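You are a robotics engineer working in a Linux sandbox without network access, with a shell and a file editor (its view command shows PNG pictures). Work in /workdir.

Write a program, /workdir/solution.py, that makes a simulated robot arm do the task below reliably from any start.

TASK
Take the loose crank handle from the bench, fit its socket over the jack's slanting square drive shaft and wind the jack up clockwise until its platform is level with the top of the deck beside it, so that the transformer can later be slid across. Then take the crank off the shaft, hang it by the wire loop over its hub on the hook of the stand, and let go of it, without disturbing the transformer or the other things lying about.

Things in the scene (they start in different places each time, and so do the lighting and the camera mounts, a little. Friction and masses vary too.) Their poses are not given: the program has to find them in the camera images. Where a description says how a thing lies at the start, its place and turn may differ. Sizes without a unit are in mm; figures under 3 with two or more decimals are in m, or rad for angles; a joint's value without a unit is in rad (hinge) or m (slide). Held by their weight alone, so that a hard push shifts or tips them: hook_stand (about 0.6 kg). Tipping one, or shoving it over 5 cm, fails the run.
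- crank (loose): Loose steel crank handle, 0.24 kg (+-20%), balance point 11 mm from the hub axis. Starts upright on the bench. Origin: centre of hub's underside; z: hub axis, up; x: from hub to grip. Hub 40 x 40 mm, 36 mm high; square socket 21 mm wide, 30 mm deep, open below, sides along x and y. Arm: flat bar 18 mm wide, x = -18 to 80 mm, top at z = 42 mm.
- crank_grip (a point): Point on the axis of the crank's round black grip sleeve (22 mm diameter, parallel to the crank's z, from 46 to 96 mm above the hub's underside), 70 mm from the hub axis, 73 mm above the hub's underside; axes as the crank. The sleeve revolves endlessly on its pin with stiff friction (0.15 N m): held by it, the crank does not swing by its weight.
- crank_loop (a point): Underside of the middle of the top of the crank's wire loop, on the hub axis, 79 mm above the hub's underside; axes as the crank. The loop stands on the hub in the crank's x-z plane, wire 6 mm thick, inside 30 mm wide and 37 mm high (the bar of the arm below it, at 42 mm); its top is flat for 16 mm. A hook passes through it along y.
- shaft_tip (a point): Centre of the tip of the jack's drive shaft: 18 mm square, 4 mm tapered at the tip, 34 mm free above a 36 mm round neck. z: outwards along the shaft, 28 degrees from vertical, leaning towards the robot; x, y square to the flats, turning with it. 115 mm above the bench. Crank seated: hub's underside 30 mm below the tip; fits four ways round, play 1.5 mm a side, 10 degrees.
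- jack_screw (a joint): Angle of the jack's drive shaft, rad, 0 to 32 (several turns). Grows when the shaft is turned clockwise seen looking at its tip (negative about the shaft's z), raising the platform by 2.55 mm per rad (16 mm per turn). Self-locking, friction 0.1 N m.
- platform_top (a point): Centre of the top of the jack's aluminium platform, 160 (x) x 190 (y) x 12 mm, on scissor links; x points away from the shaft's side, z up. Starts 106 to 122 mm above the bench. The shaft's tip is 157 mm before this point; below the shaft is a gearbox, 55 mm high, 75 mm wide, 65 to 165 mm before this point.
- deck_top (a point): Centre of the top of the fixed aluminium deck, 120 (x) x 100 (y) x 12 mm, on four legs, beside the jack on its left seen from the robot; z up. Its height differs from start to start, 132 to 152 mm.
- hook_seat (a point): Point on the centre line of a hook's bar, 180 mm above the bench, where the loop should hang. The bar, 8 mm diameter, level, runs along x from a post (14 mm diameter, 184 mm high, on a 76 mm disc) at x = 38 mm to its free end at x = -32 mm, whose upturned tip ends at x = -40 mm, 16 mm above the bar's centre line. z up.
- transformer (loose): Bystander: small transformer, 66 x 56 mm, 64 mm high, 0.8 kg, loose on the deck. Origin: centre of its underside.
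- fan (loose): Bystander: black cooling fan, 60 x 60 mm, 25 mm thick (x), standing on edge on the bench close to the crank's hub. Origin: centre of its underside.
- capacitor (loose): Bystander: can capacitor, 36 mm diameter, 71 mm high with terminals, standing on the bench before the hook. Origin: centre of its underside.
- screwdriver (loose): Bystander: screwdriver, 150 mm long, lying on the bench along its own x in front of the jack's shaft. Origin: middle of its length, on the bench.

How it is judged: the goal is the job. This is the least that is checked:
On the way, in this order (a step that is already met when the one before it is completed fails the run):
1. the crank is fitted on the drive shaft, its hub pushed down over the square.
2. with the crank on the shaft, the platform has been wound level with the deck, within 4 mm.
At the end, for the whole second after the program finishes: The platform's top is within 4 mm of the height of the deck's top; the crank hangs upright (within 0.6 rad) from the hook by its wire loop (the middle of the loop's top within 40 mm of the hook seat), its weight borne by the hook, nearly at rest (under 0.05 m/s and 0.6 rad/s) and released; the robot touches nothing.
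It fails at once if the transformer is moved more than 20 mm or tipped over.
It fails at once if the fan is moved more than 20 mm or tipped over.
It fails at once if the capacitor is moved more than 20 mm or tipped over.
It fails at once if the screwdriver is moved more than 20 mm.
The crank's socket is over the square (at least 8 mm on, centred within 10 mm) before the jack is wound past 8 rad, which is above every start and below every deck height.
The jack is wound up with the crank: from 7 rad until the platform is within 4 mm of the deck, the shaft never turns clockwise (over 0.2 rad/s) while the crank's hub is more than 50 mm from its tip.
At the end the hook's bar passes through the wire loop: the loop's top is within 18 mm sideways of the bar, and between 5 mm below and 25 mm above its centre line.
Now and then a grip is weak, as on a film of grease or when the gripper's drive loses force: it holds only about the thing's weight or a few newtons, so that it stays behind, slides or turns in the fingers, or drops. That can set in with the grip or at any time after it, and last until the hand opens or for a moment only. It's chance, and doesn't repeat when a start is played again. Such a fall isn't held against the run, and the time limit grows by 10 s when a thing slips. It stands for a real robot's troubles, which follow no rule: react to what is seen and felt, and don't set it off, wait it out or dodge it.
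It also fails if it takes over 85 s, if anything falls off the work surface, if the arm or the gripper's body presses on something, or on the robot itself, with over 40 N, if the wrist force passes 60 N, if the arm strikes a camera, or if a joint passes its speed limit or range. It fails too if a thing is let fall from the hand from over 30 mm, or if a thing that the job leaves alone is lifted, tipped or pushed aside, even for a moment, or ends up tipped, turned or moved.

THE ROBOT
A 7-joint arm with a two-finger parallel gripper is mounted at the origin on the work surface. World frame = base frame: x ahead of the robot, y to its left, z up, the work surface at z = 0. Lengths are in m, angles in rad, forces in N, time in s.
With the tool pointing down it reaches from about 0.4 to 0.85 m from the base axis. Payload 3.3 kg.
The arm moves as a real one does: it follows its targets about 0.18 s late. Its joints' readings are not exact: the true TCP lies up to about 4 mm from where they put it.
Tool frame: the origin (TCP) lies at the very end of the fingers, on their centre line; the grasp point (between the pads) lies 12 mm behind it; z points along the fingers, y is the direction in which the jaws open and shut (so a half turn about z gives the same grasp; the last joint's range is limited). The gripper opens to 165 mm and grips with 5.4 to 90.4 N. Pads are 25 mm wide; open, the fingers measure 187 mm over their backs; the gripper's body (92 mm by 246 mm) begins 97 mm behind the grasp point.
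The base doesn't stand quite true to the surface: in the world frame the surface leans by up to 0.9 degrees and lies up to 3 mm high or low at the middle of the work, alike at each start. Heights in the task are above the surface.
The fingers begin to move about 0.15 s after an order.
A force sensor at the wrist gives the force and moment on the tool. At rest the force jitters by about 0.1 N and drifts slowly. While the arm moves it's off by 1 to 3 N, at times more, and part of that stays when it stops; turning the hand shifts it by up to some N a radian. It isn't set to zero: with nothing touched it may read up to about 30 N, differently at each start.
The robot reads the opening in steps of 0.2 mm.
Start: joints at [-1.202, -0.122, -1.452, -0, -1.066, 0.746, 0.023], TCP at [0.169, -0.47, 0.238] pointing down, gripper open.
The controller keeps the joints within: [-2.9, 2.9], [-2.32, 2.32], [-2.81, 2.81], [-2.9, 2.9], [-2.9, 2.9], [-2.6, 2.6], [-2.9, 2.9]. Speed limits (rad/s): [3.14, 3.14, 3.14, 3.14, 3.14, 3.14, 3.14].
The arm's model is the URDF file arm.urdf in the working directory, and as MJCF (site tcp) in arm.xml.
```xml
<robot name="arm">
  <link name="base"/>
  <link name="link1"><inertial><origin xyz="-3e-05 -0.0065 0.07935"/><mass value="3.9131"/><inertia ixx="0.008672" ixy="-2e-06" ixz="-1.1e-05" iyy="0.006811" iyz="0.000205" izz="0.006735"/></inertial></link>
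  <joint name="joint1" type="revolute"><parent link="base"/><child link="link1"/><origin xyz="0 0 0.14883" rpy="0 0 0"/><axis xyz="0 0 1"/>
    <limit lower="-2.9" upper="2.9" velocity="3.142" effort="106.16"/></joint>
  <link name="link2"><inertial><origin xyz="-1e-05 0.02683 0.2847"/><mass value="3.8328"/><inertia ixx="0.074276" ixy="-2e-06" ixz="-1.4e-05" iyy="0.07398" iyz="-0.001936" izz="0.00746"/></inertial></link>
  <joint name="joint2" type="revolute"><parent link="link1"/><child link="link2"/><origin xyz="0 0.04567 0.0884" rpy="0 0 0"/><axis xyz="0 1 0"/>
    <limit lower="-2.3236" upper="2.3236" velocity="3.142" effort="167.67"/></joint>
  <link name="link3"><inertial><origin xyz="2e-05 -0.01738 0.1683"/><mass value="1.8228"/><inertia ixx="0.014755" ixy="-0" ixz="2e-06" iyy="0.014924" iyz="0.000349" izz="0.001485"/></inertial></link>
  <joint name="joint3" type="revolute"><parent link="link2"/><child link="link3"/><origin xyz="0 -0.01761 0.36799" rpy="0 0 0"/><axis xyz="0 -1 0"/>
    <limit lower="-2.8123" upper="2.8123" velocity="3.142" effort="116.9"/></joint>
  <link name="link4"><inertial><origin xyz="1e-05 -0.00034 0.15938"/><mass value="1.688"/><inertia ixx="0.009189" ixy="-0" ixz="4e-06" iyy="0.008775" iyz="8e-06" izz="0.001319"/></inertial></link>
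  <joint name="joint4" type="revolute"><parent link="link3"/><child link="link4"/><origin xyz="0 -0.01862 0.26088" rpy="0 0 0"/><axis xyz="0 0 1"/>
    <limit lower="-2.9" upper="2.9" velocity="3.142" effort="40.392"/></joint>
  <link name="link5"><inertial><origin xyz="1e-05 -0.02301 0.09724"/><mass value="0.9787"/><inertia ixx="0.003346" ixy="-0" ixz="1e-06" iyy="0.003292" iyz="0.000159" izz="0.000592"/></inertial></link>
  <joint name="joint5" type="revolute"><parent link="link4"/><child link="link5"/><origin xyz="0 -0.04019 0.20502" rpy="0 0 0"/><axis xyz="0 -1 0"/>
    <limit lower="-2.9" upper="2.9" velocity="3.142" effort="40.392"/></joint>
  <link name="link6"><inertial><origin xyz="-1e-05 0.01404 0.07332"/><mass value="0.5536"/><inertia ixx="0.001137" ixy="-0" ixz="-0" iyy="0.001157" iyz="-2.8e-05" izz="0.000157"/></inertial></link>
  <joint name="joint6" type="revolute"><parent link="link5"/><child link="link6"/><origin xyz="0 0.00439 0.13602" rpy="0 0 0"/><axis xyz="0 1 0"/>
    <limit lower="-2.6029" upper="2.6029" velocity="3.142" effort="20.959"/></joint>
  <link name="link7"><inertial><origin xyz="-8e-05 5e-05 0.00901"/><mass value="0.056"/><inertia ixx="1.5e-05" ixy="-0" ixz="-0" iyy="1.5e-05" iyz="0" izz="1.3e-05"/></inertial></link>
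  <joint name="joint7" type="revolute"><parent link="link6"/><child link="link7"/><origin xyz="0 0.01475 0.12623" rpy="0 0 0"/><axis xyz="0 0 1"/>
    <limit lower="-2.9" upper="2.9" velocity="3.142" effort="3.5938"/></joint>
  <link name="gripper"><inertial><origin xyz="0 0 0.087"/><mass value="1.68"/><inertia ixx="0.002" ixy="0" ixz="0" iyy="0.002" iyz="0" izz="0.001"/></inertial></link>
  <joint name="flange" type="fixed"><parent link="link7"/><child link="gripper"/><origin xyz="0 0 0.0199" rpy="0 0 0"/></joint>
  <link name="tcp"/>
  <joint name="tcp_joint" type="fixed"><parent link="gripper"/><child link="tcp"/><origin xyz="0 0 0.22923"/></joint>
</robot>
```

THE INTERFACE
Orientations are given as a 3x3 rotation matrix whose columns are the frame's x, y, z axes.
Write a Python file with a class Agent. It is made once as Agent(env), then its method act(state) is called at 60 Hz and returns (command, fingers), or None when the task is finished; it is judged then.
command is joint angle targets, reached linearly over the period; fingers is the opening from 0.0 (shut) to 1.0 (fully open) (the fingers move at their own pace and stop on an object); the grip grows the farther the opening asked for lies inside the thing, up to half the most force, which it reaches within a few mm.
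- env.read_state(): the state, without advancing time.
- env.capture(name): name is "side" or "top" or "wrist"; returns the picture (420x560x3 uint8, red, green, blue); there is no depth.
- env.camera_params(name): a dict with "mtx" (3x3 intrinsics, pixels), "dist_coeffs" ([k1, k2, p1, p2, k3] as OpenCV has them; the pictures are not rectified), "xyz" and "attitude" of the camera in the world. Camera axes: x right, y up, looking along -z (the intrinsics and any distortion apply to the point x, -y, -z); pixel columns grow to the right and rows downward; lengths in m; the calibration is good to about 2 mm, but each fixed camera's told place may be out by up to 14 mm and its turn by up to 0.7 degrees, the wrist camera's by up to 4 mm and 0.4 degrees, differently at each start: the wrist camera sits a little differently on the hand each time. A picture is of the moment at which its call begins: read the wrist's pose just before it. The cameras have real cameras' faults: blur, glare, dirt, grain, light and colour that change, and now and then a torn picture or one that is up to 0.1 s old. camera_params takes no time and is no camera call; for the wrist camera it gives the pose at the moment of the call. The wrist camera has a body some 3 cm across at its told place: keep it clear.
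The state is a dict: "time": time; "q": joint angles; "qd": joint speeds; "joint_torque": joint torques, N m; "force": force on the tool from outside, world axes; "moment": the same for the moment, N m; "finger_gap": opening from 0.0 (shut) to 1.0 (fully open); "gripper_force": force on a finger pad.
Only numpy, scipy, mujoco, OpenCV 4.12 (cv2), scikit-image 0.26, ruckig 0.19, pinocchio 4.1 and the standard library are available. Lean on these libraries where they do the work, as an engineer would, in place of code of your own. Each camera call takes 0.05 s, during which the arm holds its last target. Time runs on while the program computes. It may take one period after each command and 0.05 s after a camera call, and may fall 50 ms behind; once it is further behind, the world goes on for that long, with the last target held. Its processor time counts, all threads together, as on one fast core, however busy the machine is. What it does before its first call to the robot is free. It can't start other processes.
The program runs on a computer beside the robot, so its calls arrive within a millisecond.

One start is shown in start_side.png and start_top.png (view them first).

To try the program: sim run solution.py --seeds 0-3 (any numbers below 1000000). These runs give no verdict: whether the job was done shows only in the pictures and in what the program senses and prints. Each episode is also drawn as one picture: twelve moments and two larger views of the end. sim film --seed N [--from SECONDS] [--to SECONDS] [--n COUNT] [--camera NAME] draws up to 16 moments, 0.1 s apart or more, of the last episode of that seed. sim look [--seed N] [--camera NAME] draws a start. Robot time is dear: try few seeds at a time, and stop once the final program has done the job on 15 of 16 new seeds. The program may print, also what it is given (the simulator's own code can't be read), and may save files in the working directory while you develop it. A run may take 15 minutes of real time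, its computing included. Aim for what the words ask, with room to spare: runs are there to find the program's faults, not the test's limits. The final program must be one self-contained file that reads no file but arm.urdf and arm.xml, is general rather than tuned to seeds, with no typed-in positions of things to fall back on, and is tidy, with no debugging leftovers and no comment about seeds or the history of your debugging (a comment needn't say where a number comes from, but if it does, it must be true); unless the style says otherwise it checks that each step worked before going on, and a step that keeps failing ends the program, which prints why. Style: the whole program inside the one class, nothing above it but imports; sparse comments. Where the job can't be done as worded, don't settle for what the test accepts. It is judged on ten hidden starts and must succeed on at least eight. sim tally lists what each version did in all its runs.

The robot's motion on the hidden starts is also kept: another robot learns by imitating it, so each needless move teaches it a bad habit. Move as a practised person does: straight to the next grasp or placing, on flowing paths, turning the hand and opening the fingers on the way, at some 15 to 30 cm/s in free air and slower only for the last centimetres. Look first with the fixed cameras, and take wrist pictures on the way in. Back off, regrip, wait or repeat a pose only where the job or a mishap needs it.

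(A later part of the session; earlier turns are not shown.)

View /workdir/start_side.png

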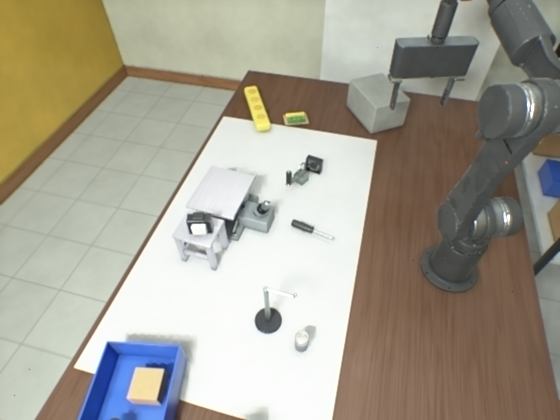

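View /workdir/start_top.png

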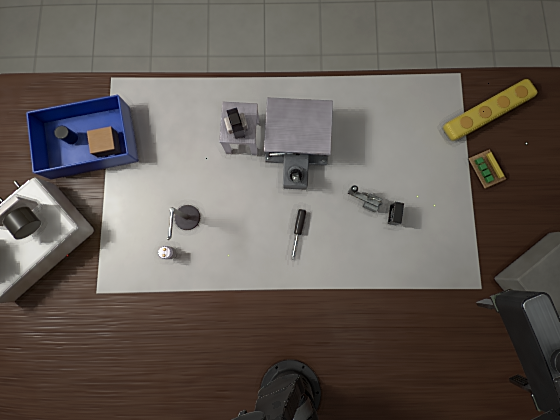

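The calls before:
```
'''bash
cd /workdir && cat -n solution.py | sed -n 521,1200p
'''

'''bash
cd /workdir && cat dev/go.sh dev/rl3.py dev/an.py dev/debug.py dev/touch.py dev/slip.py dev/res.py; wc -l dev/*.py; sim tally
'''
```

```text
   521	        self.shift(.1 * self.UP, 1.)
   522	        yield from self.arrive(.3)
   523	        yield from self.set_down()
   524	        if self.pose('crank')[1][2, 2] < .93:
   525	            raise InterruptedError('the crank could not be set down upright')
   526	        self.place('crank', self.pose('crank', 'bench')[0] * [1, 1, 0] - self.HUB * self.UP,
   527	                   self.yawed(self.yaw_of(self.pose('crank', 'bench')[1])), [8, 8, .5, .3, .3, 6])
   528	        self.shift(-.08 * self.frame(self.goal())[1][:, 2], .9)
   529	        yield from self.arrive(.35)
   530	
   531	    def set_down(self):
   532	        """Put the crank back where it first stood, as nearly upright as the hand can lean."""
   533	        def goal(yaw, height):
   534	            (p, R), (offset, held) = self.home, self.pose('held', 'hand')
   535	            hub = p + R @ (self.HUB + [.015, 0, 0])
   536	            R = R @ self.yawed(yaw)
   537	            c = self.goal_for(hub - R @ self.HUB, R)
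   538	            c[3:5] *= min(1, 1 / np.linalg.norm(c[3:5]))
   539	            lowest = ((self.edges['held'][:, :3] @ held.T + offset) @ self.frame(c)[1][2]).min()
   540	            c[2] = hub[2] + height - (lowest if not self.unseen else -.11)
   541	            return c
   542	
   543	        yaw = min(np.radians([0, 30, -30, 60, -60, 90, -90]), key=lambda a: abs(a) + self.awkwardness(goal(a, 0)))
   544	        if np.linalg.norm((goal(yaw, 0) - self.goal())[:2]) > .04:
   545	            self.travel(goal(yaw, .09))
   546	        self.glide(goal(yaw, .012), 1.1, max(0, self.remaining() - .4))
   547	        yield from self.arrive(0)
   548	        yield from self.lower(.012 + .09 * bool(self.unseen) + .015, .025, 2.5)
   549	        yield from self.release(.3)
   550	
   551	    # ---- motion: the hand's path is a sum of smooth, overlapping strokes ----
   552	
   553	    def fk(self, q):
   554	        self.joints.qpos[:] = q
   555	        mujoco.mj_kinematics(self.arm, self.joints)
   556	        return self.joints.site_xpos[0].copy(), self.joints.site_xmat[0].reshape(3, 3).copy()
   557	
   558	    def jacobian(self):
   559	        J = np.zeros((6, 7))
   560	        mujoco.mj_comPos(self.arm, self.joints)
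   561	        mujoco.mj_jacSite(self.arm, self.joints, J[:3], J[3:], 0)
   562	        return J
   563	
   564	    def ik(self, p, R, start):
   565	        q, posture = start.copy(), np.array([0, 0, 0, 0, 1., 1, 0])
   566	        for _ in range(3):
   567	            at, axes = self.fk(q)
   568	            J = np.vstack([self.jacobian(), posture])
   569	            error = np.r_[p - at, self.rotvec(R @ axes.T), -.32 - posture @ q]
   570	            q += np.linalg.solve(J.T @ J + 1e-5 * np.eye(7), J.T @ error)
   571	        q = start + (q - start) / max(1, np.abs(q - start).max() / (2.6 * self.TICK))
   572	        return np.clip(q, *(self.arm.jnt_range.T * .985))
   573	
   574	    def coordinates(self, p, R):
   575	        """A hand pose as position, tilt and heading; the heading is unwrapped to suit the last joint."""
   576	        tilt = self.unit(np.cross(-self.UP, R[:, 2])) * np.arccos(np.clip(-R[2, 2], -1, 1))
   577	        azimuth = np.arctan2(p[1], p[0])
   578	        return np.r_[p, tilt[:2], azimuth + self.wrap(self.yaw_of(self.turn(-tilt) @ R @ self.DOWN) - azimuth)]
   579	
   580	    def frame(self, c):
   581	        return c[:3], self.turn([c[3], c[4], 0]) @ self.yawed(c[5]) @ self.DOWN
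   582	
   583	    def goal_for(self, p, R, held=None):
   584	        """Where to send the hand so that the crank comes to the pose p, R."""
   585	        offset, axes = held or self.pose('held', 'hand')
   586	        hand, error = R @ axes.T, self.world.qpos[self.dofs['arm_error']]
   587	        return self.coordinates(p - hand @ offset - error[:3], self.turn(-error[3:]) @ hand)
   588	
   589	    @staticmethod
   590	    def progress(t, duration):
   591	        ramp, t = min(duration / 2, .6), min(max(t, 0), duration)
   592	
   593	        def eased(s):
   594	            return s - ramp / 2 if s > ramp else s / 2 - ramp / (2 * np.pi) * np.sin(np.pi * s / ramp)
   595	
   596	        return eased(t) / (duration - ramp) if 2 * t < duration else 1 - eased(duration - t) / (duration - ramp)
   597	
   598	    def target(self, t, extra=()):
   599	        return self.origin + sum(step * self.progress(t - start, span) for start, span, step in [*self.strokes, *extra])
   600	
   601	    def goal(self):
   602	        return self.target(np.inf)
   603	
   604	    def remaining(self):
   605	        return max((start + span for start, span, _ in self.strokes), default=self.clock - 1) - self.clock
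   606	
   607	    def duration(self, step):
   608	        length = max(np.linalg.norm(step[:3]) / self.SPEED, np.linalg.norm(step[3:]) / 1.4)
   609	        return length + .6 if length > .6 else max(.3, 2 * np.sqrt(.6 * length))
   610	
   611	    def glide(self, goal, span, delay=0.):
   612	        self.origin = self.origin + sum(step for start, length, step in self.strokes if start + length < self.clock)
   613	        self.strokes = [s for s in self.strokes if s[0] + s[1] >= self.clock]
   614	        self.strokes.append((self.clock + delay, span, goal - self.goal()))
   615	
   616	    def shift(self, vector, span, delay=0.):
   617	        self.glide(self.goal() + np.r_[vector, 0, 0, 0], span, delay)
   618	
   619	    def correct(self, goal):
   620	        self.glide(goal, max(self.remaining(), self.duration(goal - self.goal())))
   621	
   622	    def brake(self):
   623	        here = self.target(self.clock)
   624	        step = (self.target(self.clock + self.TICK) - here) / self.TICK * .2
   625	        self.origin, self.strokes = here - step / 2, [(self.clock - .2, .4, step)]
   626	
   627	    def freeze(self):
   628	        self.origin, self.strokes = self.coordinates(*self.fk(self.state['q'])), []
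   629	
   630	    def clearance(self, c, movers):
   631	        saved = self.snapshot()
   632	        self.set_hand(*self.frame(c))
   633	        gap = min(mujoco.mj_geomDistance(self.scene, self.world, a, b, .05, None)
   634	                  for mover in movers for a in self.geoms[mover] for name in self.FIXTURES for b in self.geoms[name])
   635	        self.restore(saved)
   636	        return gap
   637	
   638	    def travel(self, goal, detours=(UP,)):
   639	        """Head for a goal, bowing the path as little as will keep hand and crank clear of the fixtures."""
   640	        movers = ['hand', 'palm'] + ['held'] * self.holding
   641	        step, start, best = goal - self.goal(), self.clock, None
   642	        needed = min(.025, self.clearance(goal, movers) - .004)
   643	        for bow in [np.zeros(3)] + [size * d for size in (.03, .06, .09, .13) for d in detours]:
   644	            span = self.duration(step) + 3 * np.linalg.norm(bow)
   645	            bow = np.r_[bow, 0, 0, 0]
   646	            plan = [(start, span, step), (start, .55 * span, bow), (start + .45 * span, .55 * span, -bow)]
   647	            gap = min(self.clearance(self.target(start + u * span, plan), movers) for u in np.linspace(.2, .9, 18))
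   648	            if best is None or gap > best[0] + .002:
   649	                best = gap, plan
   650	            if gap >= needed:
   651	                break
   652	        self.strokes += best[1]
   653	
   654	    def gap(self):
   655	        return self.state['finger_gap'] * self.FULL_GAP
   656	
   657	    def felt(self):
   658	        return self.force - self.tare
   659	
   660	    def tick(self):
   661	        yield
   662	        if self.holding and self.gap() < .017:
   663	            raise InterruptedError('the crank has left the fingers')
   664	        if self.holding and self.on_shaft and self.state['gripper_force'] < 12:
   665	            raise InterruptedError('the grip has gone slack')
   666	
   667	    def wait(self, seconds):
   668	        until = self.clock + seconds
   669	        while self.clock < until:
   670	            yield from self.tick()
   671	
   672	    def arrive(self, early):
   673	        while self.remaining() > early:
   674	            yield from self.tick()
   675	
   676	    # ---- looking with the wrist camera ----
   677	
   678	    def in_view(self, names):
   679	        """The share of these bodies' near-side edges that the wrist camera would see now."""
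   680	        saved = self.snapshot()
   681	        self.set_hand(*self.fk(self.state['q']))
   682	        facing = self.edge_points(self.lens, {name: self.edges[name] for name in names}).front.sum()
   683	        count = sum(map(len, self.visible(self.lens, names).values()))
   684	        self.restore(saved)
   685	        return count / max(facing, 1)
   686	
   687	    def look(self, names=None, slide=.02):
   688	        view = self.picture('wrist')
   689	        if self.holding and self.in_view(['held']) > .2:
   690	            yield from self.check_held(view, slide)
   691	        if names is None:
   692	            return 0.
   693	        share = yield from self.fit(view, names)
   694	        if names is self.JACK and share > .35:
   695	            self.read_spin(view)
   696	        return share
   697	
   698	    def watch(self, names, aim, early, subject=None):
   699	        """Take pictures on the last of the way, and steer by them. Returns whether they showed the thing."""
   700	        seen, misses, due = False, 0, self.clock
   701	        while self.remaining() > early or not seen and misses < 5:
   702	            if self.clock >= due and self.remaining() < early + 1.3:
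   703	                due = self.clock + .08
   704	                if self.in_view(subject or names) > .4 or self.remaining() < -self.LAG:
   705	                    due = self.clock + (.35 if self.remaining() > early else .1)
   706	                    if (yield from self.look(names)) > .35:
   707	                        seen, due = True, due if self.remaining() > early + .45 else np.inf
   708	                        self.correct(aim())
   709	                    elif not seen and self.remaining() < early:
   710	                        misses += 1
   711	                        self.loosen(names[0], [4, 4, 1, 0, 0, 3])
   712	            yield from self.tick()
   713	        return seen
   714	
   715	    def read_spin(self, view):
   716	        if self.in_view(['shaft']) > .6:
   717	            p, R = self.pose('neck')
   718	            scores = self.likeness(view, self.edges['shaft'], p, R @ self.yaws(0, 90, 2), 1)
   719	            self.spin_votes += (scores - scores.mean()) * (.35 / np.linalg.norm(p - self.pose('wrist')[0])) ** 2
   720	            smooth = sum(np.roll(self.spin_votes, k) for k in range(-2, 3))
   721	            self.place('shaft', np.zeros(3), self.yawed(np.radians(2 * smooth.argmax())), [0] * 6)
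   722	
   723	    def check_held(self, view, slide):
   724	        """Follow the crank in the fingers, also when it has slid or swung; give it up when the hold is too poor."""
   725	        self.loosen('held', [.3, .1, .3, .3, .3, .4])
   726	        p, R = self.pose('held', 'hand')
   727	        share = yield from self.fit(view, ['held'], .35)
   728	        if share < .55:
   729	            before, cov = self.snapshot(), self.cov.copy()
   730	            tries = [(p + drop * R[:, 2], self.turn([0, swing, 0]) @ R)
   731	                     for drop in np.arange(-.033, .011, .003) for swing in np.radians(np.arange(-48, 49, 4))]
   732	            places, attitudes = map(np.array, zip(*tries))
   733	            at, hand = self.pose('hand')
   734	            scores = self.likeness(view, self.edges_of(['held'], 100), at + places @ hand.T, hand @ attitudes, 1, True)
   735	            self.place('held', *tries[scores.argmax()], [3, 2, 3, 4, 4, 4])
   736	            if (yield from self.fit(view, ['held'])) > max(share + .08, .45):
   737	                share = 1.
   738	            else:
   739	                self.restore(before)
   740	                self.cov = cov
   741	        self.unseen = 0 if share >= .35 else self.unseen + 1
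   742	        if self.unseen >= 3:
   743	            raise InterruptedError('the crank cannot be seen in the fingers')
   744	        if self.unseen:
   745	            return (yield from self.check_held(self.picture('wrist'), slide))
   746	        p, R = self.pose('held', 'hand')
   747	        if np.linalg.norm(p - self.gripped[0]) > slide or R[:, 2] @ self.gripped[1][:, 2] < np.cos(15 * slide):
   748	            raise InterruptedError('the crank has slipped in the fingers')
   749	
   750	    def measure_level(self):
   751	        view = self.picture('wrist')
   752	        if (yield from self.fit(view, self.JACK)) > .35:
   753	            self.remember(view)
   754	            yield from self.refit_heights()
   755	
   756	    # ---- scene model: every body has six joints, which a Kalman filter estimates ----
   757	
   758	    def build_scene(self):
   759	        def box(x0, x1, y0, y1, z0, z1, rounded=0.):
   760	            return 'box', (np.array([x0, y0, z0]) + rounded) / 1e3, (np.array([x1, y1, z1]) - rounded) / 1e3, 0
   761	
   762	        def rod(a, b, radius):
   763	            return 'cylinder', np.array(a) / 1e3, np.array(b) / 1e3, radius / 1e3
   764	
   765	        wire = [(18, 0, 42), (18, 0, 72), (8, 0, 82), (-8, 0, 82), (-18, 0, 72), (-18, 0, 42)]
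   766	        crank = [box(-20, 20, -20, 20, 0, 36), box(-18, 80, -9, 9, 36, 42), rod((70, 0, 46), (70, 0, 95), 10.7)]
   767	        crank += [rod(a, b, 3) for a, b in zip(wire, wire[1:])]
   768	        crank = [(kind, a + self.HUB, b + self.HUB, r) for kind, a, b, r in crank]
   769	        # name: parent, shapes (mm), prior spread of x, y, z (mm) and of the three turns (degrees)
   770	        bodies = {
   771	            'top': (None, [], [7, 7, 7, .35, .35, .35]),
   772	            'side': (None, [], [7, 7, 7, .35, .35, .35]),
   773	            'arm_error': (None, [], [2, 2, 2, .25, .25, .25]),
   774	            'shake': ('arm_error', [], [.4, .4, .4, .06, .06, .06]),
   775	            'hand': ('shake', [box(-13, 13, 0, 13, -110, 0), box(-13, 13, -13, 0, -110, 0)], [0] * 6),
   776	            'palm': ('hand', [box(-46, 46, -123, 123, -230, -109), box(-95, 0, -30, 20, -230, -135)], [0] * 6),
   777	            'wrist': ('hand', [], [2, 2, 2, .2, .2, .2]),
   778	            'held': ('hand', crank, [0] * 6),
   779	            'bench': (None, [], [0, 0, 2, .5, .5, 0]),
   780	            'crank': ('bench', crank, [0] * 6),
   781	            'stand': ('bench', [rod((0, 0, 0), (0, 0, 8), 38), rod((0, 0, 8), (0, 0, 184), 7)], [0] * 6),
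   782	            'hook': ('stand', [rod((31, 0, 0), (-32, 0, 0), 4), rod((-32, 0, 0), (-40, 0, 16), 4)], [0] * 6),
   783	            'jack': ('bench', [box(-50, 50, -37.5, 37.5, 0, 55, .7), box(30, 200, -95, 95, 0, 12, .2)], [0] * 6),
   784	            'platform': ('jack', [box(-80, 80, -95, 95, -12, 0, .3)], [0, 0, 6, 0, 0, 0]),
< truncated lines 265-454 >
...74	        return np.where(hit < 0, -np.inf, np.linalg.norm(points - eye, axis=1) - distance)
   975	
   976	    @staticmethod
   977	    def posed(rows, p, R):
   978	        turned = (rows[:, :9].reshape(-1, 3) @ np.swapaxes(R, -1, -2)).reshape(*R.shape[:-2], len(rows), 3, 3)
   979	        return turned[..., 0, :] + np.expand_dims(p, -2), turned[..., 1, :], turned[..., 2, :], rows[:, 9:]
   980	
   981	    def seen_edges(self, view, point, tangent, outward, radius, carried=False):
   982	        flow = moved = 0.
   983	        if not carried and view.velocity.any():
   984	            # The wrist camera reads its rows one after another while it moves.
   985	            flow = -view.velocity[:3] - np.cross(view.velocity[3:], point - self.pose('hand')[0])
   986	            row = np.clip(self.project(view, point)[..., 1:] / 420, 0, 1) - .5
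   987	            moved, flow = flow * (self.readout * row - .007), flow * row
   988	        sight = self.unit(point - self.pose(view.camera)[0])
   989	        across = self.unit(np.cross(tangent, sight))
   990	        point, outward = point + radius * across, outward + np.sign(radius) * across
   991	        facing, beside = np.sum(across * outward, -1), -np.sum(sight * outward, -1)
   992	        across *= np.where(facing < 0, -1, 1)[..., None]
   993	        skin, point = point + 4e-4 * outward, point + moved
   994	        pixel = self.project(view, point)
   995	        normal = self.unit(self.project(view, point + 1e-3 * tangent) - pixel)[..., ::-1] * [1, -1]
   996	        normal *= np.sign(np.sum(normal * (self.project(view, point + 1e-3 * across) - pixel), -1, keepdims=True))
   997	        front = (beside > -np.abs(facing)) & (np.abs(np.sum(tangent * sight, -1)) < .93)
   998	        return SimpleNamespace(point=point, skin=skin, pixel=pixel, normal=normal, front=front, flow=flow,
   999	                               outline=front & (beside < np.abs(facing)))
  1000	
  1001	    def edge_points(self, view, rows):
  1002	        parts = [self.posed(row, *self.pose(name)) for name, row in rows.items()]
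  1003	        return self.seen_edges(view, *map(np.vstack, zip(*parts)), 'held' in rows or 'hand' in rows)
  1004	
  1005	    def visible(self, view, names):
  1006	        rows, eye = {}, self.pose(view.camera)[0]
  1007	        for name in names:
  1008	            e = self.edge_points(view, {name: self.edges[name]})
  1009	            u, v = e.pixel.T
  1010	            seen = (u > 6) & (u < 553) & (v > 6) & (v < 413) & (e.front | (name == 'hand'))
  1011	            if name != 'hand' and seen.any():
  1012	                seen[seen] = self.cast(eye, e.skin[seen]) < 5e-4
  1013	                if view.camera == 'wrist':
  1014	                    seen &= ~self.hidden(u, v)
  1015	            rows[name] = self.edges[name][seen]
  1016	        return rows
  1017	
  1018	    def pixel_jacobian(self, view, rows, points):
  1019	        mujoco.mj_comPos(self.scene, self.world)
  1020	
  1021	        def motion(name, at):
  1022	            linear, angular = np.zeros((2, 3, self.scene.nv))
  1023	            mujoco.mj_jacBody(self.scene, self.world, linear, angular, self.scene.body(name).id)
  1024	            lever = np.cross(np.eye(3), (at - self.pose(name)[0])[:, None])
  1025	            return linear + lever.transpose(0, 2, 1) @ angular
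  1026	
  1027	        groups = np.split(points, np.cumsum([len(r) for r in rows.values()])[:-1])
  1028	        relative = np.vstack([motion(name, at) for name, at in zip(rows, groups)]) - motion(view.camera, points)
  1029	        eye, R = self.pose(view.camera)
  1030	        local = (points - eye) @ R
  1031	        lens = (R.T[:2] - (local[:, :2] / local[:, 2:])[..., None] * R.T[2]) * (view.focal / -local[:, 2:])[..., None]
  1032	        return lens @ relative
  1033	
  1034	    def search(self, view, rows):
  1035	        """The state change, within its uncertainty, that best lays the model's edges on the picture's."""
  1036	        e = self.edge_points(view, rows)
  1037	        pick = np.linspace(0, len(e.point) - 1, min(len(e.point), 120)).astype(int)
  1038	        values, vectors = np.linalg.eigh(self.cov)
  1039	        root = vectors * np.sqrt(np.maximum(values, 0))
  1040	        shifts = self.pixel_jacobian(view, rows, e.point)[pick].reshape(2 * len(pick), -1) @ root
  1041	        values, vectors = np.linalg.eigh(shifts.T @ shifts / len(pick))
  1042	        size, modes = np.sqrt(np.maximum(values[-6:], 1e-9)), vectors[:, -6:]
  1043	        shifts = (shifts @ modes).T.astype(np.float32)
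  1044	        wanted = self.doubled(e.normal[pick]).ravel() / len(pick)
  1045	        pixel = e.pixel[pick].astype(np.float32).ravel()
  1046	        best = np.zeros((1, 6))
  1047	        rounds = ((view.blurred, 1.3 * size * (size > 1), 1500 if size[-1] > 4 else 300),
  1048	                  (view.blurred, np.minimum(size, 1.5), 400), (view.lines, np.minimum(size, .9), 400),
  1049	                  (view.lines, np.minimum(size, .4), 200))
  1050	        for image, step, count in rounds:
  1051	            z = np.vstack([best, best[np.arange(count) % len(best)] + self.random.normal(size=(count, 6)) * step / size])
  1052	            found = self.sample(image, (pixel + z.astype(np.float32) @ shifts).reshape(len(z), -1, 2))
  1053	            score = found.reshape(len(z), -1) @ wanted - .006 * np.sum(z * z, 1)
  1054	            best = z[np.argsort(-score)[:12]]
  1055	        return root @ modes @ best[0]
  1056	
  1057	    def match(self, view, e, reach, bevels=False):
  1058	        """Offset of the nearest strong edge along each normal, and how far it is trusted."""
  1059	        steps = np.arange(-5, 5.1, .5)
  1060	        line = e.pixel[:, None] + steps[:, None] * e.normal[:, None]
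  1061	        along = (e.normal[:, ::-1] * [1, -1])[:, None]
  1062	        gradient = sum(self.sample(view.gradient, line + k * along) for k in (-1.2, 0, 1.2)) / 3
  1063	        strength = np.abs(np.sum(gradient * e.normal[:, None], 2))
  1064	        before, here, after = strength[:, :-2], strength[:, 1:-1], strength[:, 2:]
  1065	        peaks = here * (here >= before) * (here > after) * np.exp(-.5 * (steps[1:-1] / reach) ** 2)
  1066	        at = np.arange(len(line)), peaks.argmax(1)
  1067	        offset = steps[1:-1][at[1]] + .25 * (before - after)[at] / np.minimum((before - 2 * here + after)[at], -1e-6)
  1068	        floor = self.sample(view.floor, e.pixel[None])[0] + .01
  1069	        trust = (here[at] ** 2 / (np.sum(gradient[:, 1:-1][at] ** 2, 1) + floor)) ** 2 * (peaks[at] > 0)
  1070	        if bevels:
  1071	            # A bevelled crease may show as a bright line with an edge on either side; its middle is taken.
  1072	            mass = strength ** 2 * np.exp(-.5 * (steps / (2.5 if view.camera == 'wrist' else 1.3)) ** 2)
  1073	            offset = np.where(e.outline, offset, mass @ steps / (mass.sum(1) + 1e-9))
  1074	            trust = trust * np.where(e.outline, 1, .5)
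  1075	        return np.clip(offset, -5, 5), trust
  1076	
  1077	    def weights(self, offset, trust, reach):
  1078	        return trust / (1 + (offset / (.6 * reach)) ** 2) / self.PIXEL_NOISE ** 2
  1079	
  1080	    def fit(self, view, names, least=.3):
  1081	        """Update the estimate from one picture; returns the share of edges that were found."""
  1082	        rows = self.visible(view, names)
  1083	        if sum(map(len, rows.values())) < 25:
  1084	            return 0.
  1085	        x, start = self.world.qpos, self.world.qpos.copy()
  1086	        x += self.search(view, rows)
  1087	        mujoco.mj_kinematics(self.scene, self.world)
  1088	        yield
  1089	        rows = self.visible(view, names)
  1090	        share = 0.
  1091	        if sum(map(len, rows.values())) >= 25:
  1092	            for reach in (2., 1.5, 1.2, 1.2):
  1093	                e = self.edge_points(view, rows)
  1094	                J = np.einsum('nk,nkj->nj', e.normal, self.pixel_jacobian(view, rows, e.point))
  1095	                offset, trust = self.match(view, e, reach)
  1096	                weighted = J.T * self.weights(offset, trust, reach)
  1097	                cov = np.linalg.solve(np.eye(len(x)) + self.cov @ weighted @ J, self.cov)
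  1098	                x[:] = start + cov @ weighted @ (offset + J @ (x - start))
  1099	                mujoco.mj_kinematics(self.scene, self.world)
  1100	            share = float(np.mean((trust > .25) & (np.abs(offset) < 1)))
  1101	        if share >= least:
  1102	            self.cov = (cov + cov.T) / 2
  1103	        else:
  1104	            x[:] = start
  1105	            mujoco.mj_kinematics(self.scene, self.world)
  1106	        yield
  1107	        return share
  1108	
  1109	    def sweep(self, views, core, height, attitudes, slack):
  1110	        """Places on the bench, best first, where the outline of a dark shape shows in the pictures."""
  1111	        cell, margin, corner, shape = .004, 20, np.array([-.27, -.48]), (150, 240)
  1112	        origin, axes = self.pose('bench')
  1113	        total = np.zeros((len(attitudes), *shape), np.float32)
  1114	        for view in views:
  1115	            eye, R = self.pose(view.camera)
  1116	            lens = np.c_[np.diag([*view.focal, 1])[:, :2], -np.r_[view.centre, 1]] @ R.T
  1117	            layers = {}
  1118	            for k, attitude in enumerate(attitudes):
  1119	                e = self.seen_edges(view, *self.posed(core, origin + [0, 0, height], attitude))
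  1120	                score = np.zeros(shape, np.float32)
  1121	                cells = np.round((e.point[e.outline] - origin) @ axes / cell).astype(int)
  1122	                for (i, j, level), normal in zip(cells, e.normal[e.outline] / len(cells)):
  1123	                    if level not in layers:
  1124	                        first = origin + axes @ np.r_[corner - margin * cell, level * cell] - eye
  1125	                        layers[level] = cv2.split(cv2.warpPerspective(
  1126	                            view.slope, lens @ np.c_[axes[:, 1] * cell, axes[:, 0] * cell, first],
  1127	                            (shape[1] + 2 * margin, shape[0] + 2 * margin), flags=cv2.INTER_LINEAR | cv2.WARP_INVERSE_MAP))
  1128	                    for layer, weight in zip(layers[level], normal):
  1129	                        score = cv2.scaleAdd(layer[margin + i:, margin + j:][:shape[0], :shape[1]], weight, score)
  1130	                total[k] += cv2.dilate(score, np.ones((slack, slack))) + .3 * score
  1131	        best = cv2.GaussianBlur(total.max(0), (0, 0), .7)
  1132	        peaks = np.argwhere(best == cv2.dilate(best, np.ones((7, 7))))
  1133	        return [np.r_[corner + cell * ij, height] for ij in peaks[np.argsort(-best[tuple(peaks.T)])]]
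  1134	
  1135	    def likeness(self, view, rows, p, attitudes, reach, carried=False):
  1136	        """How well the edges show at each attitude, allowing a common shift of a few pixels."""
  1137	        e = self.seen_edges(view, *self.posed(rows, p, attitudes), carried)
  1138	        wanted = self.doubled(e.normal) * (e.front / e.front.sum(1, keepdims=True))[..., None]
  1139	        pixel, wanted = e.pixel.astype(np.float32), wanted.astype(np.float32)
  1140	        steps = np.linspace(-reach, reach, min(2 * reach + 1, 5), dtype=np.float32)
  1141	        return np.max([np.einsum('anc,anc->a', self.sample(view.lines, pixel + shift), wanted)
  1142	                       for shift in np.array(list(itertools.product(steps, steps)))], 0)
  1143	
  1144	    def edges_of(self, names, count):
  1145	        """Some edges of these bodies, in the frame of the first."""
  1146	        parts = [np.hstack(self.posed(self.edges[name], *self.pose(name, names[0]))) for name in names]
  1147	        rows = np.vstack(parts)
  1148	        return rows[np.linspace(0, len(rows) - 1, min(count, len(rows))).astype(int)]
  1149	
  1150	    def find(self, views, names, candidates, spread, reach):
  1151	        """Try a thing at candidate places, each with its attitudes, and keep the try that fits the pictures best."""
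  1152	        origin, axes = self.pose('bench')
  1153	        rows, ranked = self.edges_of(names, 130), []
  1154	        for p, attitudes in candidates:
  1155	            scores = sum(self.likeness(view, rows, origin + axes @ p, axes @ attitudes, reach) for view in views)
  1156	            ranked.append((scores.max(), p, attitudes[scores.argmax()]))
  1157	        ranked.sort(key=lambda r: -r[0])
  1158	        before, cov, tries = self.snapshot(), self.cov, []
  1159	        for score, p, R in ranked[:4]:
  1160	            if tries and score < .7 * ranked[0][0]:
  1161	                break
  1162	            self.restore(before)
  1163	            self.cov = cov.copy()
  1164	            self.place(names[0], p, R, spread)
  1165	            share = 0.
  1166	            for view in views:
  1167	                share += (yield from self.fit(view, names)) / len(views)
  1168	            tries.append((share, self.snapshot(), self.cov))
  1169	        share, best, self.cov = max(tries, key=lambda t: t[0], default=(0., before, cov))
  1170	        self.restore(best)
  1171	        return share
  1172	
  1173	    def erase(self, views, names):
  1174	        """Take edges that are accounted for out of the pictures' line maps."""
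  1175	        for view in views:
  1176	            for u, v in self.edge_points(view, self.visible(view, names)).pixel:
  1177	                cv2.circle(view.lines, (round(u), round(v)), 2, 0, -1)
  1178	
  1179	    def free_places(self, places, taken):
  1180	        taken = [(self.pose(name, 'bench')[0], radius) for name, radius in taken.items()]
  1181	        return [p for p in places[:80] if all(np.linalg.norm((p - c)[:2]) > r for c, r in taken)]
  1182	
  1183	    def find_fixtures(self, views):
  1184	        """Find jack, deck and stand in the fixed cameras' pictures. Returns the name of one that is missing."""
  1185	        places = self.sweep(views, self.cores['jack'], 0, self.yaws(-15, 16, 15), 5)[:6]
  1186	        attitudes = self.yaws(-30, 31, 2.5)
  1187	        if (yield from self.find(views, self.JACK, [(p, attitudes) for p in places], [10, 10, 0, 0, 0, 3], 3)) < .36:
  1188	            return 'jack'
  1189	        for view in views[::-1]:
  1190	            yield from self.fit(view, self.DECK, .2)
  1191	        self.show('stand', True)
  1192	        square = np.eye(3)[None]
  1193	        places = self.free_places(self.sweep(views, self.cores['stand'], 0, square, 3), {'platform': .14, 'deck': .09})
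  1194	        if (yield from self.find(views, ['stand'], [(p, square) for p in places[:5]], [5, 5, 0, 0, 0, 0], 2)) < .45:
  1195	            return 'hook stand'
  1196	        self.records = []
  1197	        for view in views:
  1198	            self.remember(view)
  1199	        self.erase(views, ['stand', 'jack', 'neck'])
  1200	        self.show('hook', True)
```

```text
#!/bin/bash
cd /workdir
cat dev/head.py dev/top.py dev/job.py dev/motion.py dev/vision.py dev/geo.py > solution.py
cat solution.py dev/debug.py $2 > dev/run.py
[ -z "$1" ] && exit
sim run dev/run.py --seeds $1 > dev/o.txt; cat dev/o.txt; cat dev/o.txt >> dev/all.txt
python - <<'P'
import re,os
for blk in re.split(r'(?=^seed \d+:)',open('/workdir/dev/o.txt').read(),flags=re.M):
    m=re.match(r'seed (\d+):.*?KEY (\d+)',blk,re.S)
    if m: os.rename(f'/workdir/dev/log/{m[2]}.pkl',f'/workdir/dev/log/s{m[1]}.pkl')
P
from rl import *
def L3(s): return pickle.load(open(f'/workdir/dev/log3/s{s}.pkl','rb'))
def L1(s): return pickle.load(open(f'/workdir/dev/log1/s{s}.pkl','rb'))
A0=Agent(None)
def D_of(l):
    S=l['final']; return 1e3*(get(S,'deck','q',A0)[2]+.142-get(S,'platform','q',A0)[2])
def short(l): S=l['final']; return D_of(l)-1e3*get(S,'platform','p',A0)[2]
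D={s:D_of(L2(s))-short(L2(s))+TRUE[s] for s in TRUE}
for s,t in ((4,.7),(5,.2)): D[s]=D_of(L1(s))-short(L1(s))+t
SETS=[(L2,s) for s in TRUE]+[(L3,s) for s in (3,4,5,6,7)]
def one(x,cls=Agent,**k):
    ld,s=x; l=ld(s); return replay(s,cls,loader=ld,truth={s:D[s]-1e3*get(l['final'],'platform','p',A0)[2]},**k)
def f(x):
    a=one(x); return a.err,a.hist
if __name__=='__main__':
    print({k:round(v,1) for k,v in D.items()})
    with Pool(4) as P:
        for x,r in zip(SETS,P.map(f,SETS)): print(x[0].__name__,x[1],r[1].round(1))
    a=one((L3,6)); show(a,'dev/a.png')
    for v in a.records: print((v.pose*1e3).round(1))
import sys; sys.path.insert(0,'/workdir/dev'); sys.path.insert(0,'/workdir')
import os; os.chdir('/workdir')
from u import *
from solution import Agent
import mujoco
np.set_printoptions(suppress=True,linewidth=200)
def L(s): return pickle.load(open(f'/workdir/dev/log/s{s}.pkl','rb'))
class Env:
    def set(s,st,c,im): s.st,s.c,s.im=st,c,im
    def read_state(s): return s.st
    def camera_params(s,n): return s.c
    def capture(s,n): return s.im
def run(g):
    try:
        while True: next(g)
    except StopIteration as e: return e.value
def pic(a,n,st,c,im):
    if a.blind is None: a.blind=np.array([167,194])
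    a.env.set(st,c,im); a.state=st; v=a.picture(n); v.im=cv2.undistort(im,c['mtx'],c['dist_coeffs']); return v
def restore(a,S):
    a.world.qpos[:],a.scene.body_pos[:],a.scene.body_quat[:],a.scene.geom_group[:],a.scene.geom_pos[:]=S; mujoco.mj_kinematics(a.scene,a.world)
def draw(a,v,names,k=3,im=None):
    if im is None: im=cv2.resize(v.im,None,fx=k,fy=k,interpolation=cv2.INTER_CUBIC)
    rows=a.visible(v,names)
    if sum(map(len,rows.values())):
        e=a.edge_points(v,rows)
        for p,n in zip(e.pixel,e.normal):
            t=np.array([n[1],-n[0]])*1.; f=lambda x:tuple(int(i) for i in ((x+.5)*k-.5)*16)
            cv2.line(im,f(p-t),f(p+t),(255,0,0),1,cv2.LINE_AA,4)
    return im
def fits(l):
    a=Agent(Env())
    for f in l['fits']:
        if l['pics'][f['pic']][0]!='wrist' and f['t']<1.5: continue
        restore(a,f['after']); n=f['names'][0]; r=lambda x:(x*1e3).round(1)
        if n=='held': p,R=a.pose('held','hand'); x=(r(p),'tilt',np.degrees(R[:2,2]).round(1),'b %.1f'%np.degrees(np.arctan2(R[1,0],R[0,0])))
        elif n=='deck': x=(r(a.pose('deck','jack')[0]),'plat',r(f['after'][0][a.dofs['platform']][2]))
        else:
            nn={'jack':'shaft','stand':'hook','hand':'wrist'}.get(n,n); p,R=a.pose(nn); x=(r(p-f['after'][0][a.dofs['arm_error']][:3]),'yaw %.1f'%np.degrees(np.arctan2(R[1,0],R[0,0])),'spin %.1f votes %.2f'%(np.degrees(a.yaw_of(a.pose('shaft','neck')[1])),f['votes'].max()) if nn=='shaft' else '')
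        print('%.2f'%f['t'],f['phase'],'#%d'%f['pic'],n,'%.2f'%f['share'],*x)
def sheet(l,idx=None,out='dev/a.png',k=1,n=4,box=(0,0,560,330)):
    a=Agent(Env()); T=[]
    for i,P in enumerate(l['pics']):
        if (idx is None and P[0]!='wrist') or (idx is not None and i not in idx): continue
        v=pic(a,*P); F=[f for f in l['fits'] if f['pic']==i]
        if F:
            restore(a,F[-1]['after']); im=draw(a,v,list({n for f in F for n in f['names']}|({'shaft'} if any('jack' in f['names'] for f in F) else set())),k)
        else: im=cv2.resize(v.im,None,fx=k,fy=k)
        im=im[box[1]*k:box[3]*k,box[0]*k:box[2]*k].copy(); cv2.putText(im,'#%d %.1f'%(i,P[1]['time']),(3,16),0,.6,(0,0,255),2); T.append(im)
    cv2.imwrite(out,grid(T,n))
def ticks(l,t0,t1,step=4):
    a=Agent(Env())
    for k in [k for k in l['ticks'] if t0<=k['time']<=t1][::step]:
        print('%.2f'%k['time'],k['phase'][-8:],(a.fk(k['q'])[0]*1e3).round(1),'F',k['felt'].round(1),'M',k['moment'].round(2),'gap %.1f grip %.0f'%(k['finger_gap']*165,k['gripper_force']))
if __name__=='__main__':
    l=L(sys.argv[1]); fits(l); sheet(l)
    if len(sys.argv)>2: ticks(l,*map(float,sys.argv[2:4]),int(sys.argv[4]) if len(sys.argv)>4 else 4)


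import pickle, time, os, traceback
Core = Agent
class Agent(Core):
    def __init__(self, env):
        self.L = dict(ticks=[], pics=[], fits=[], notes=[])
        outer = self
        class Env:
            def read_state(s): s.st = env.read_state(); return s.st
            def camera_params(s, n): s.c = env.camera_params(n); return s.c
            def capture(s, n):
                im = env.capture(n); outer.L['pics'].append((n, s.st, s.c, im)); return im
        super().__init__(Env())
        self.phase = ''
    def refit_heights(self):
        yield from super().refit_heights()
        self.L.setdefault('heights', []).append((round(self.state['time'], 1), *(self.pose('deck', 'jack')[0] * 1e3).round(1), round(1e3 * self.world.qpos[self.dofs['platform']][2], 1), round(self.readout, 3)))
    def picture(self, camera):
        v = super().picture(camera); v.index = len(self.L['pics']) - 1; return v
    def fit(self, view, names, least=.3):
        before = self.snapshot(), self.cov.copy()
        share = yield from super().fit(view, names, least)
        self.L['fits'].append(dict(pic=view.index, names=names, share=share, t=self.state['time'], before=before, after=self.snapshot(), phase=self.phase, votes=self.spin_votes.copy()))
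        return share
    def stack(self):
        g, out = self.script, []
        while g is not None and hasattr(g, 'gi_code'):
            out.append(g.gi_code.co_name); g = g.gi_yieldfrom
        return [n for n in out if n not in ('job', 'tick', 'wait', 'arrive', 'fit', 'look', 'watch', 'check_held', 'find', 'measure_level', 'rate_headings', 'find_fixtures', 'release')]
    def act(self, state):
        t = time.process_time()
        try: out = super().act(state)
        except Exception:
            print(traceback.format_exc()); out = None
        phase = '/'.join(self.stack())
        if phase != self.phase:
            self.L['notes'].append((state['time'], phase)); self.phase = phase
        self.L['ticks'].append(dict(state, cmd=self.q.copy(), fingers=self.fingers, cpu=time.process_time() - t, phase=phase, felt=self.felt().copy(), clock=self.clock))
        if out is None or state['time'] > 83:
            top = [p for p in self.L['pics'] if p[0] == 'top'][0]
            key = '%05d' % (int(abs(top[2]['xyz'][0]) * 1e7) % 100000)
            self.L['final'] = self.snapshot()
            pickle.dump(self.L, open(f'/workdir/dev/log/{key}.pkl', 'wb'))
            print('KEY', key, ' '.join(f'{t:.1f}:{p}' for t, p in self.L['notes']))
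            print('deck', (self.pose('deck', 'jack')[0] * 1e3).round(1), 'shortfall %.1f' % (1e3 * self.shortfall()), 'bench', (self.world.qpos[self.dofs['bench']][2:5] * 1e3).round(1))
            print('heights', [tuple(map(float, h[3:])) for h in self.L.get('heights', [])])
            return None
        return out


Logged = Agent
class Agent(Logged):
    def job(self):
        yield from super().job()
        yield from self.probe()
    def probe(self):
        self.holding = False
        self.fingers = 0.
        self.shift([0, 0, .07], .7)
        zs = []
        d = self.pose('deck', 'platform')[0]
        for i, loc in enumerate(([d[0] - 0.058, -.06, 0], [max(-.07, d[0] - .058), .075, 0], d + [-.062, -.035, 0])):
            loc = np.array(loc); loc[0] = d[0] - .062
            p, R = self.pose('platform'); at = p + R @ loc
            g = np.r_[at + [0, 0, .014], 0, 0, np.arctan2(R[1, 0], R[0, 0])]
            if i == 0:
                self.glide(g + [0, 0, .14, 0, 0, 0], 2.2, .3); yield from self.arrive(.3)
            self.glide(g, 1.); yield from self.arrive(0); yield from self.wait(.3)
            self.tare = self.force.copy()
            while self.felt()[2] < 3 and self.goal()[2] > at[2] - .012:
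                self.origin[2] -= .009 * self.TICK; yield
            zs.append((loc[1], self.fk(self.state['q'])[0][2]))
            self.shift([0, 0, .018], .4); yield from self.arrive(0)
        (y0, z0), (y1, z1), (y2, z2) = zs
        slope = (z1 - z0) / (y1 - y0)
        print('TOUCH deck-platform %.1f mm, slope %.1f mrad' % (1e3 * (z2 - z1 - slope * (y2 - y1)), 1e3 * slope))


Sound = Agent
PLAN = {'38854': ('seat', 0., 9, .0225), '65386': ('seat', 1.6, 9, .0235), '50327': ('wind', 1.3, 9, .0235), '71284': ('unseat', .2, 9, .0225),
        '92346': ('hang', 1.2, 9, .0235), '06094': ('seat', 1.5, .07, .0225), '42674': ('hang', 1., .07, .0225), '12732': ('seat/insert', .3, 9, .0225)}
class Agent(Sound):
    """injects one grip loss: phase, delay, length, gap"""
    began = None; over = False
    def act(self, state):
        if self.began is not None and not self.over and state['finger_gap'] * .165 > .02: state = dict(state, gripper_force=45.)
        out = super().act(state)
        top = [p for p in self.L['pics'] if p[0] == 'top']
        if out is None or not top or self.over: return out
        phase, delay, length, gap = PLAN['%05d' % (int(abs(top[0][2]['xyz'][0]) * 1e7) % 100000)]
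        if self.began is None and self.phase == phase: self.began = state['time'] + delay; print('INJECT', phase, round(self.began, 2))
        if self.began is not None and state['time'] >= self.began:
            if self.fingers > 0 or state['time'] > self.began + length or self.felt()[2] > 1e9: self.over = True
            elif length > 1 and state['time'] > self.began + .9: self.over = True
            else: return out[0], gap / .165
        return out
from rl import *
def f(s):
    a=replay(s); res={}
    sh=[a.dofs['platform'].start+2,a.dofs['legs'].start,a.dofs['legs'].start+1,a.dofs['deck'].start+2,a.dofs['legs'].start+5]; val=a.world.qpos[sh].copy()
    for v in a.records[2:]:
        a.recall(v,sh,val); e=a.edge_points(v,v.rows); off,tr=a.match(v,e,2,True); i=0
        for n,r in v.rows.items():
            for row in r:
                if tr[i]>.2 and n!='neck': res.setdefault((n,tuple(row[3:6].round()+0.),tuple((row[:3]*(np.abs(row[3:6])<.01)*1e3).round()+0.),bool(e.outline[i])),[]).append(off[i])
                i+=1
    return a.err,res,a.readout
with Pool(4) as P: O=P.map(f,TRUE)
print(np.round([o[0] for o in O],1),np.round([o[2] for o in O],3)); R={}
for o in O:
    for k in o[1]: R.setdefault(k,[]).extend(o[1][k])
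for k in sorted(R,key=str):
    if len(R[k])>90: print(k[0],np.array(k[1]),np.array(k[2]),k[3],len(R[k]),np.percentile(R[k],[25,50,75]).round(2))
for s in (3,6,7,9):
    l=L2(s); t=[t for t,p in l['notes'] if 'lower' in p][0]; print(s); ticks(l,t-.2,t+1.3,8)
    a=Agent(Env())
    for f_ in l['fits']:
        if f_['phase'].endswith('hang') and f_['names']==['crank'] or 'hangs' in f_['phase']:
            o=OLD; restore(o,f_['after']); p,Rr=o.pose('crank','hook'); print(round(f_['share'],2),((p+Rr@(o.HUB+[0,0,.079]))*1e3).round(1),np.degrees(Rr[2]).round(1))
    57 dev/an.py
    46 dev/batch.py
    49 dev/debug.py
    31 dev/geo.py
    10 dev/head.py
   477 dev/job.py
    18 dev/legs.py
   205 dev/motion.py
  1307 dev/old2.py
    13 dev/probe0.py
    51 dev/probe1.py
    23 dev/res.py
    38 dev/rl.py
    22 dev/rl2.py
    20 dev/rl3.py
  1391 dev/run.py
    20 dev/slip.py
    72 dev/t1.py
    15 dev/t2.py
    63 dev/top.py
    28 dev/touch.py
     9 dev/u.py
    13 dev/v.py
   556 dev/vision.py
  4534 total
version 1, dev/probe0.py: 2 runs, on seeds 0-1; peak wrist force 0 N, highest fall 0 mm, largest shift of a thing to be left alone 0 mm
version 2, dev/probe0.py: 20 runs, on seeds 0-19; peak wrist force 0 N, highest fall 0 mm, largest shift of a thing to be left alone 0 mm
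version 3, dev/probe1.py: 1 runs, on seeds 0; peak wrist force 3 N, highest fall 0 mm, largest shift of a thing to be left alone 0 mm
version 4, dev/run.py: 1 runs, on seeds 0; peak wrist force 19 N, highest fall 0 mm, largest shift of a thing to be left alone 0 mm
version 5, dev/run.py: 6 runs, on seeds 1-6; peak wrist force 12 N, highest fall 0 mm, largest shift of a thing to be left alone 0 mm
version 6, dev/run.py: 3 runs, on seeds 1-3; peak wrist force 27 N, highest fall 35 mm, largest shift of a thing to be left alone 2 mm
version 7, dev/run.py: 8 runs, on seeds 3,6-12; peak wrist force 17 N, highest fall 0 mm, largest shift of a thing to be left alone 0 mm
version 8, dev/run.py: 8 runs, on seeds 0-7; peak wrist force 16 N, highest fall 69 mm, largest shift of a thing to be left alone 364 mm
The program as it stands hasn't run.
```

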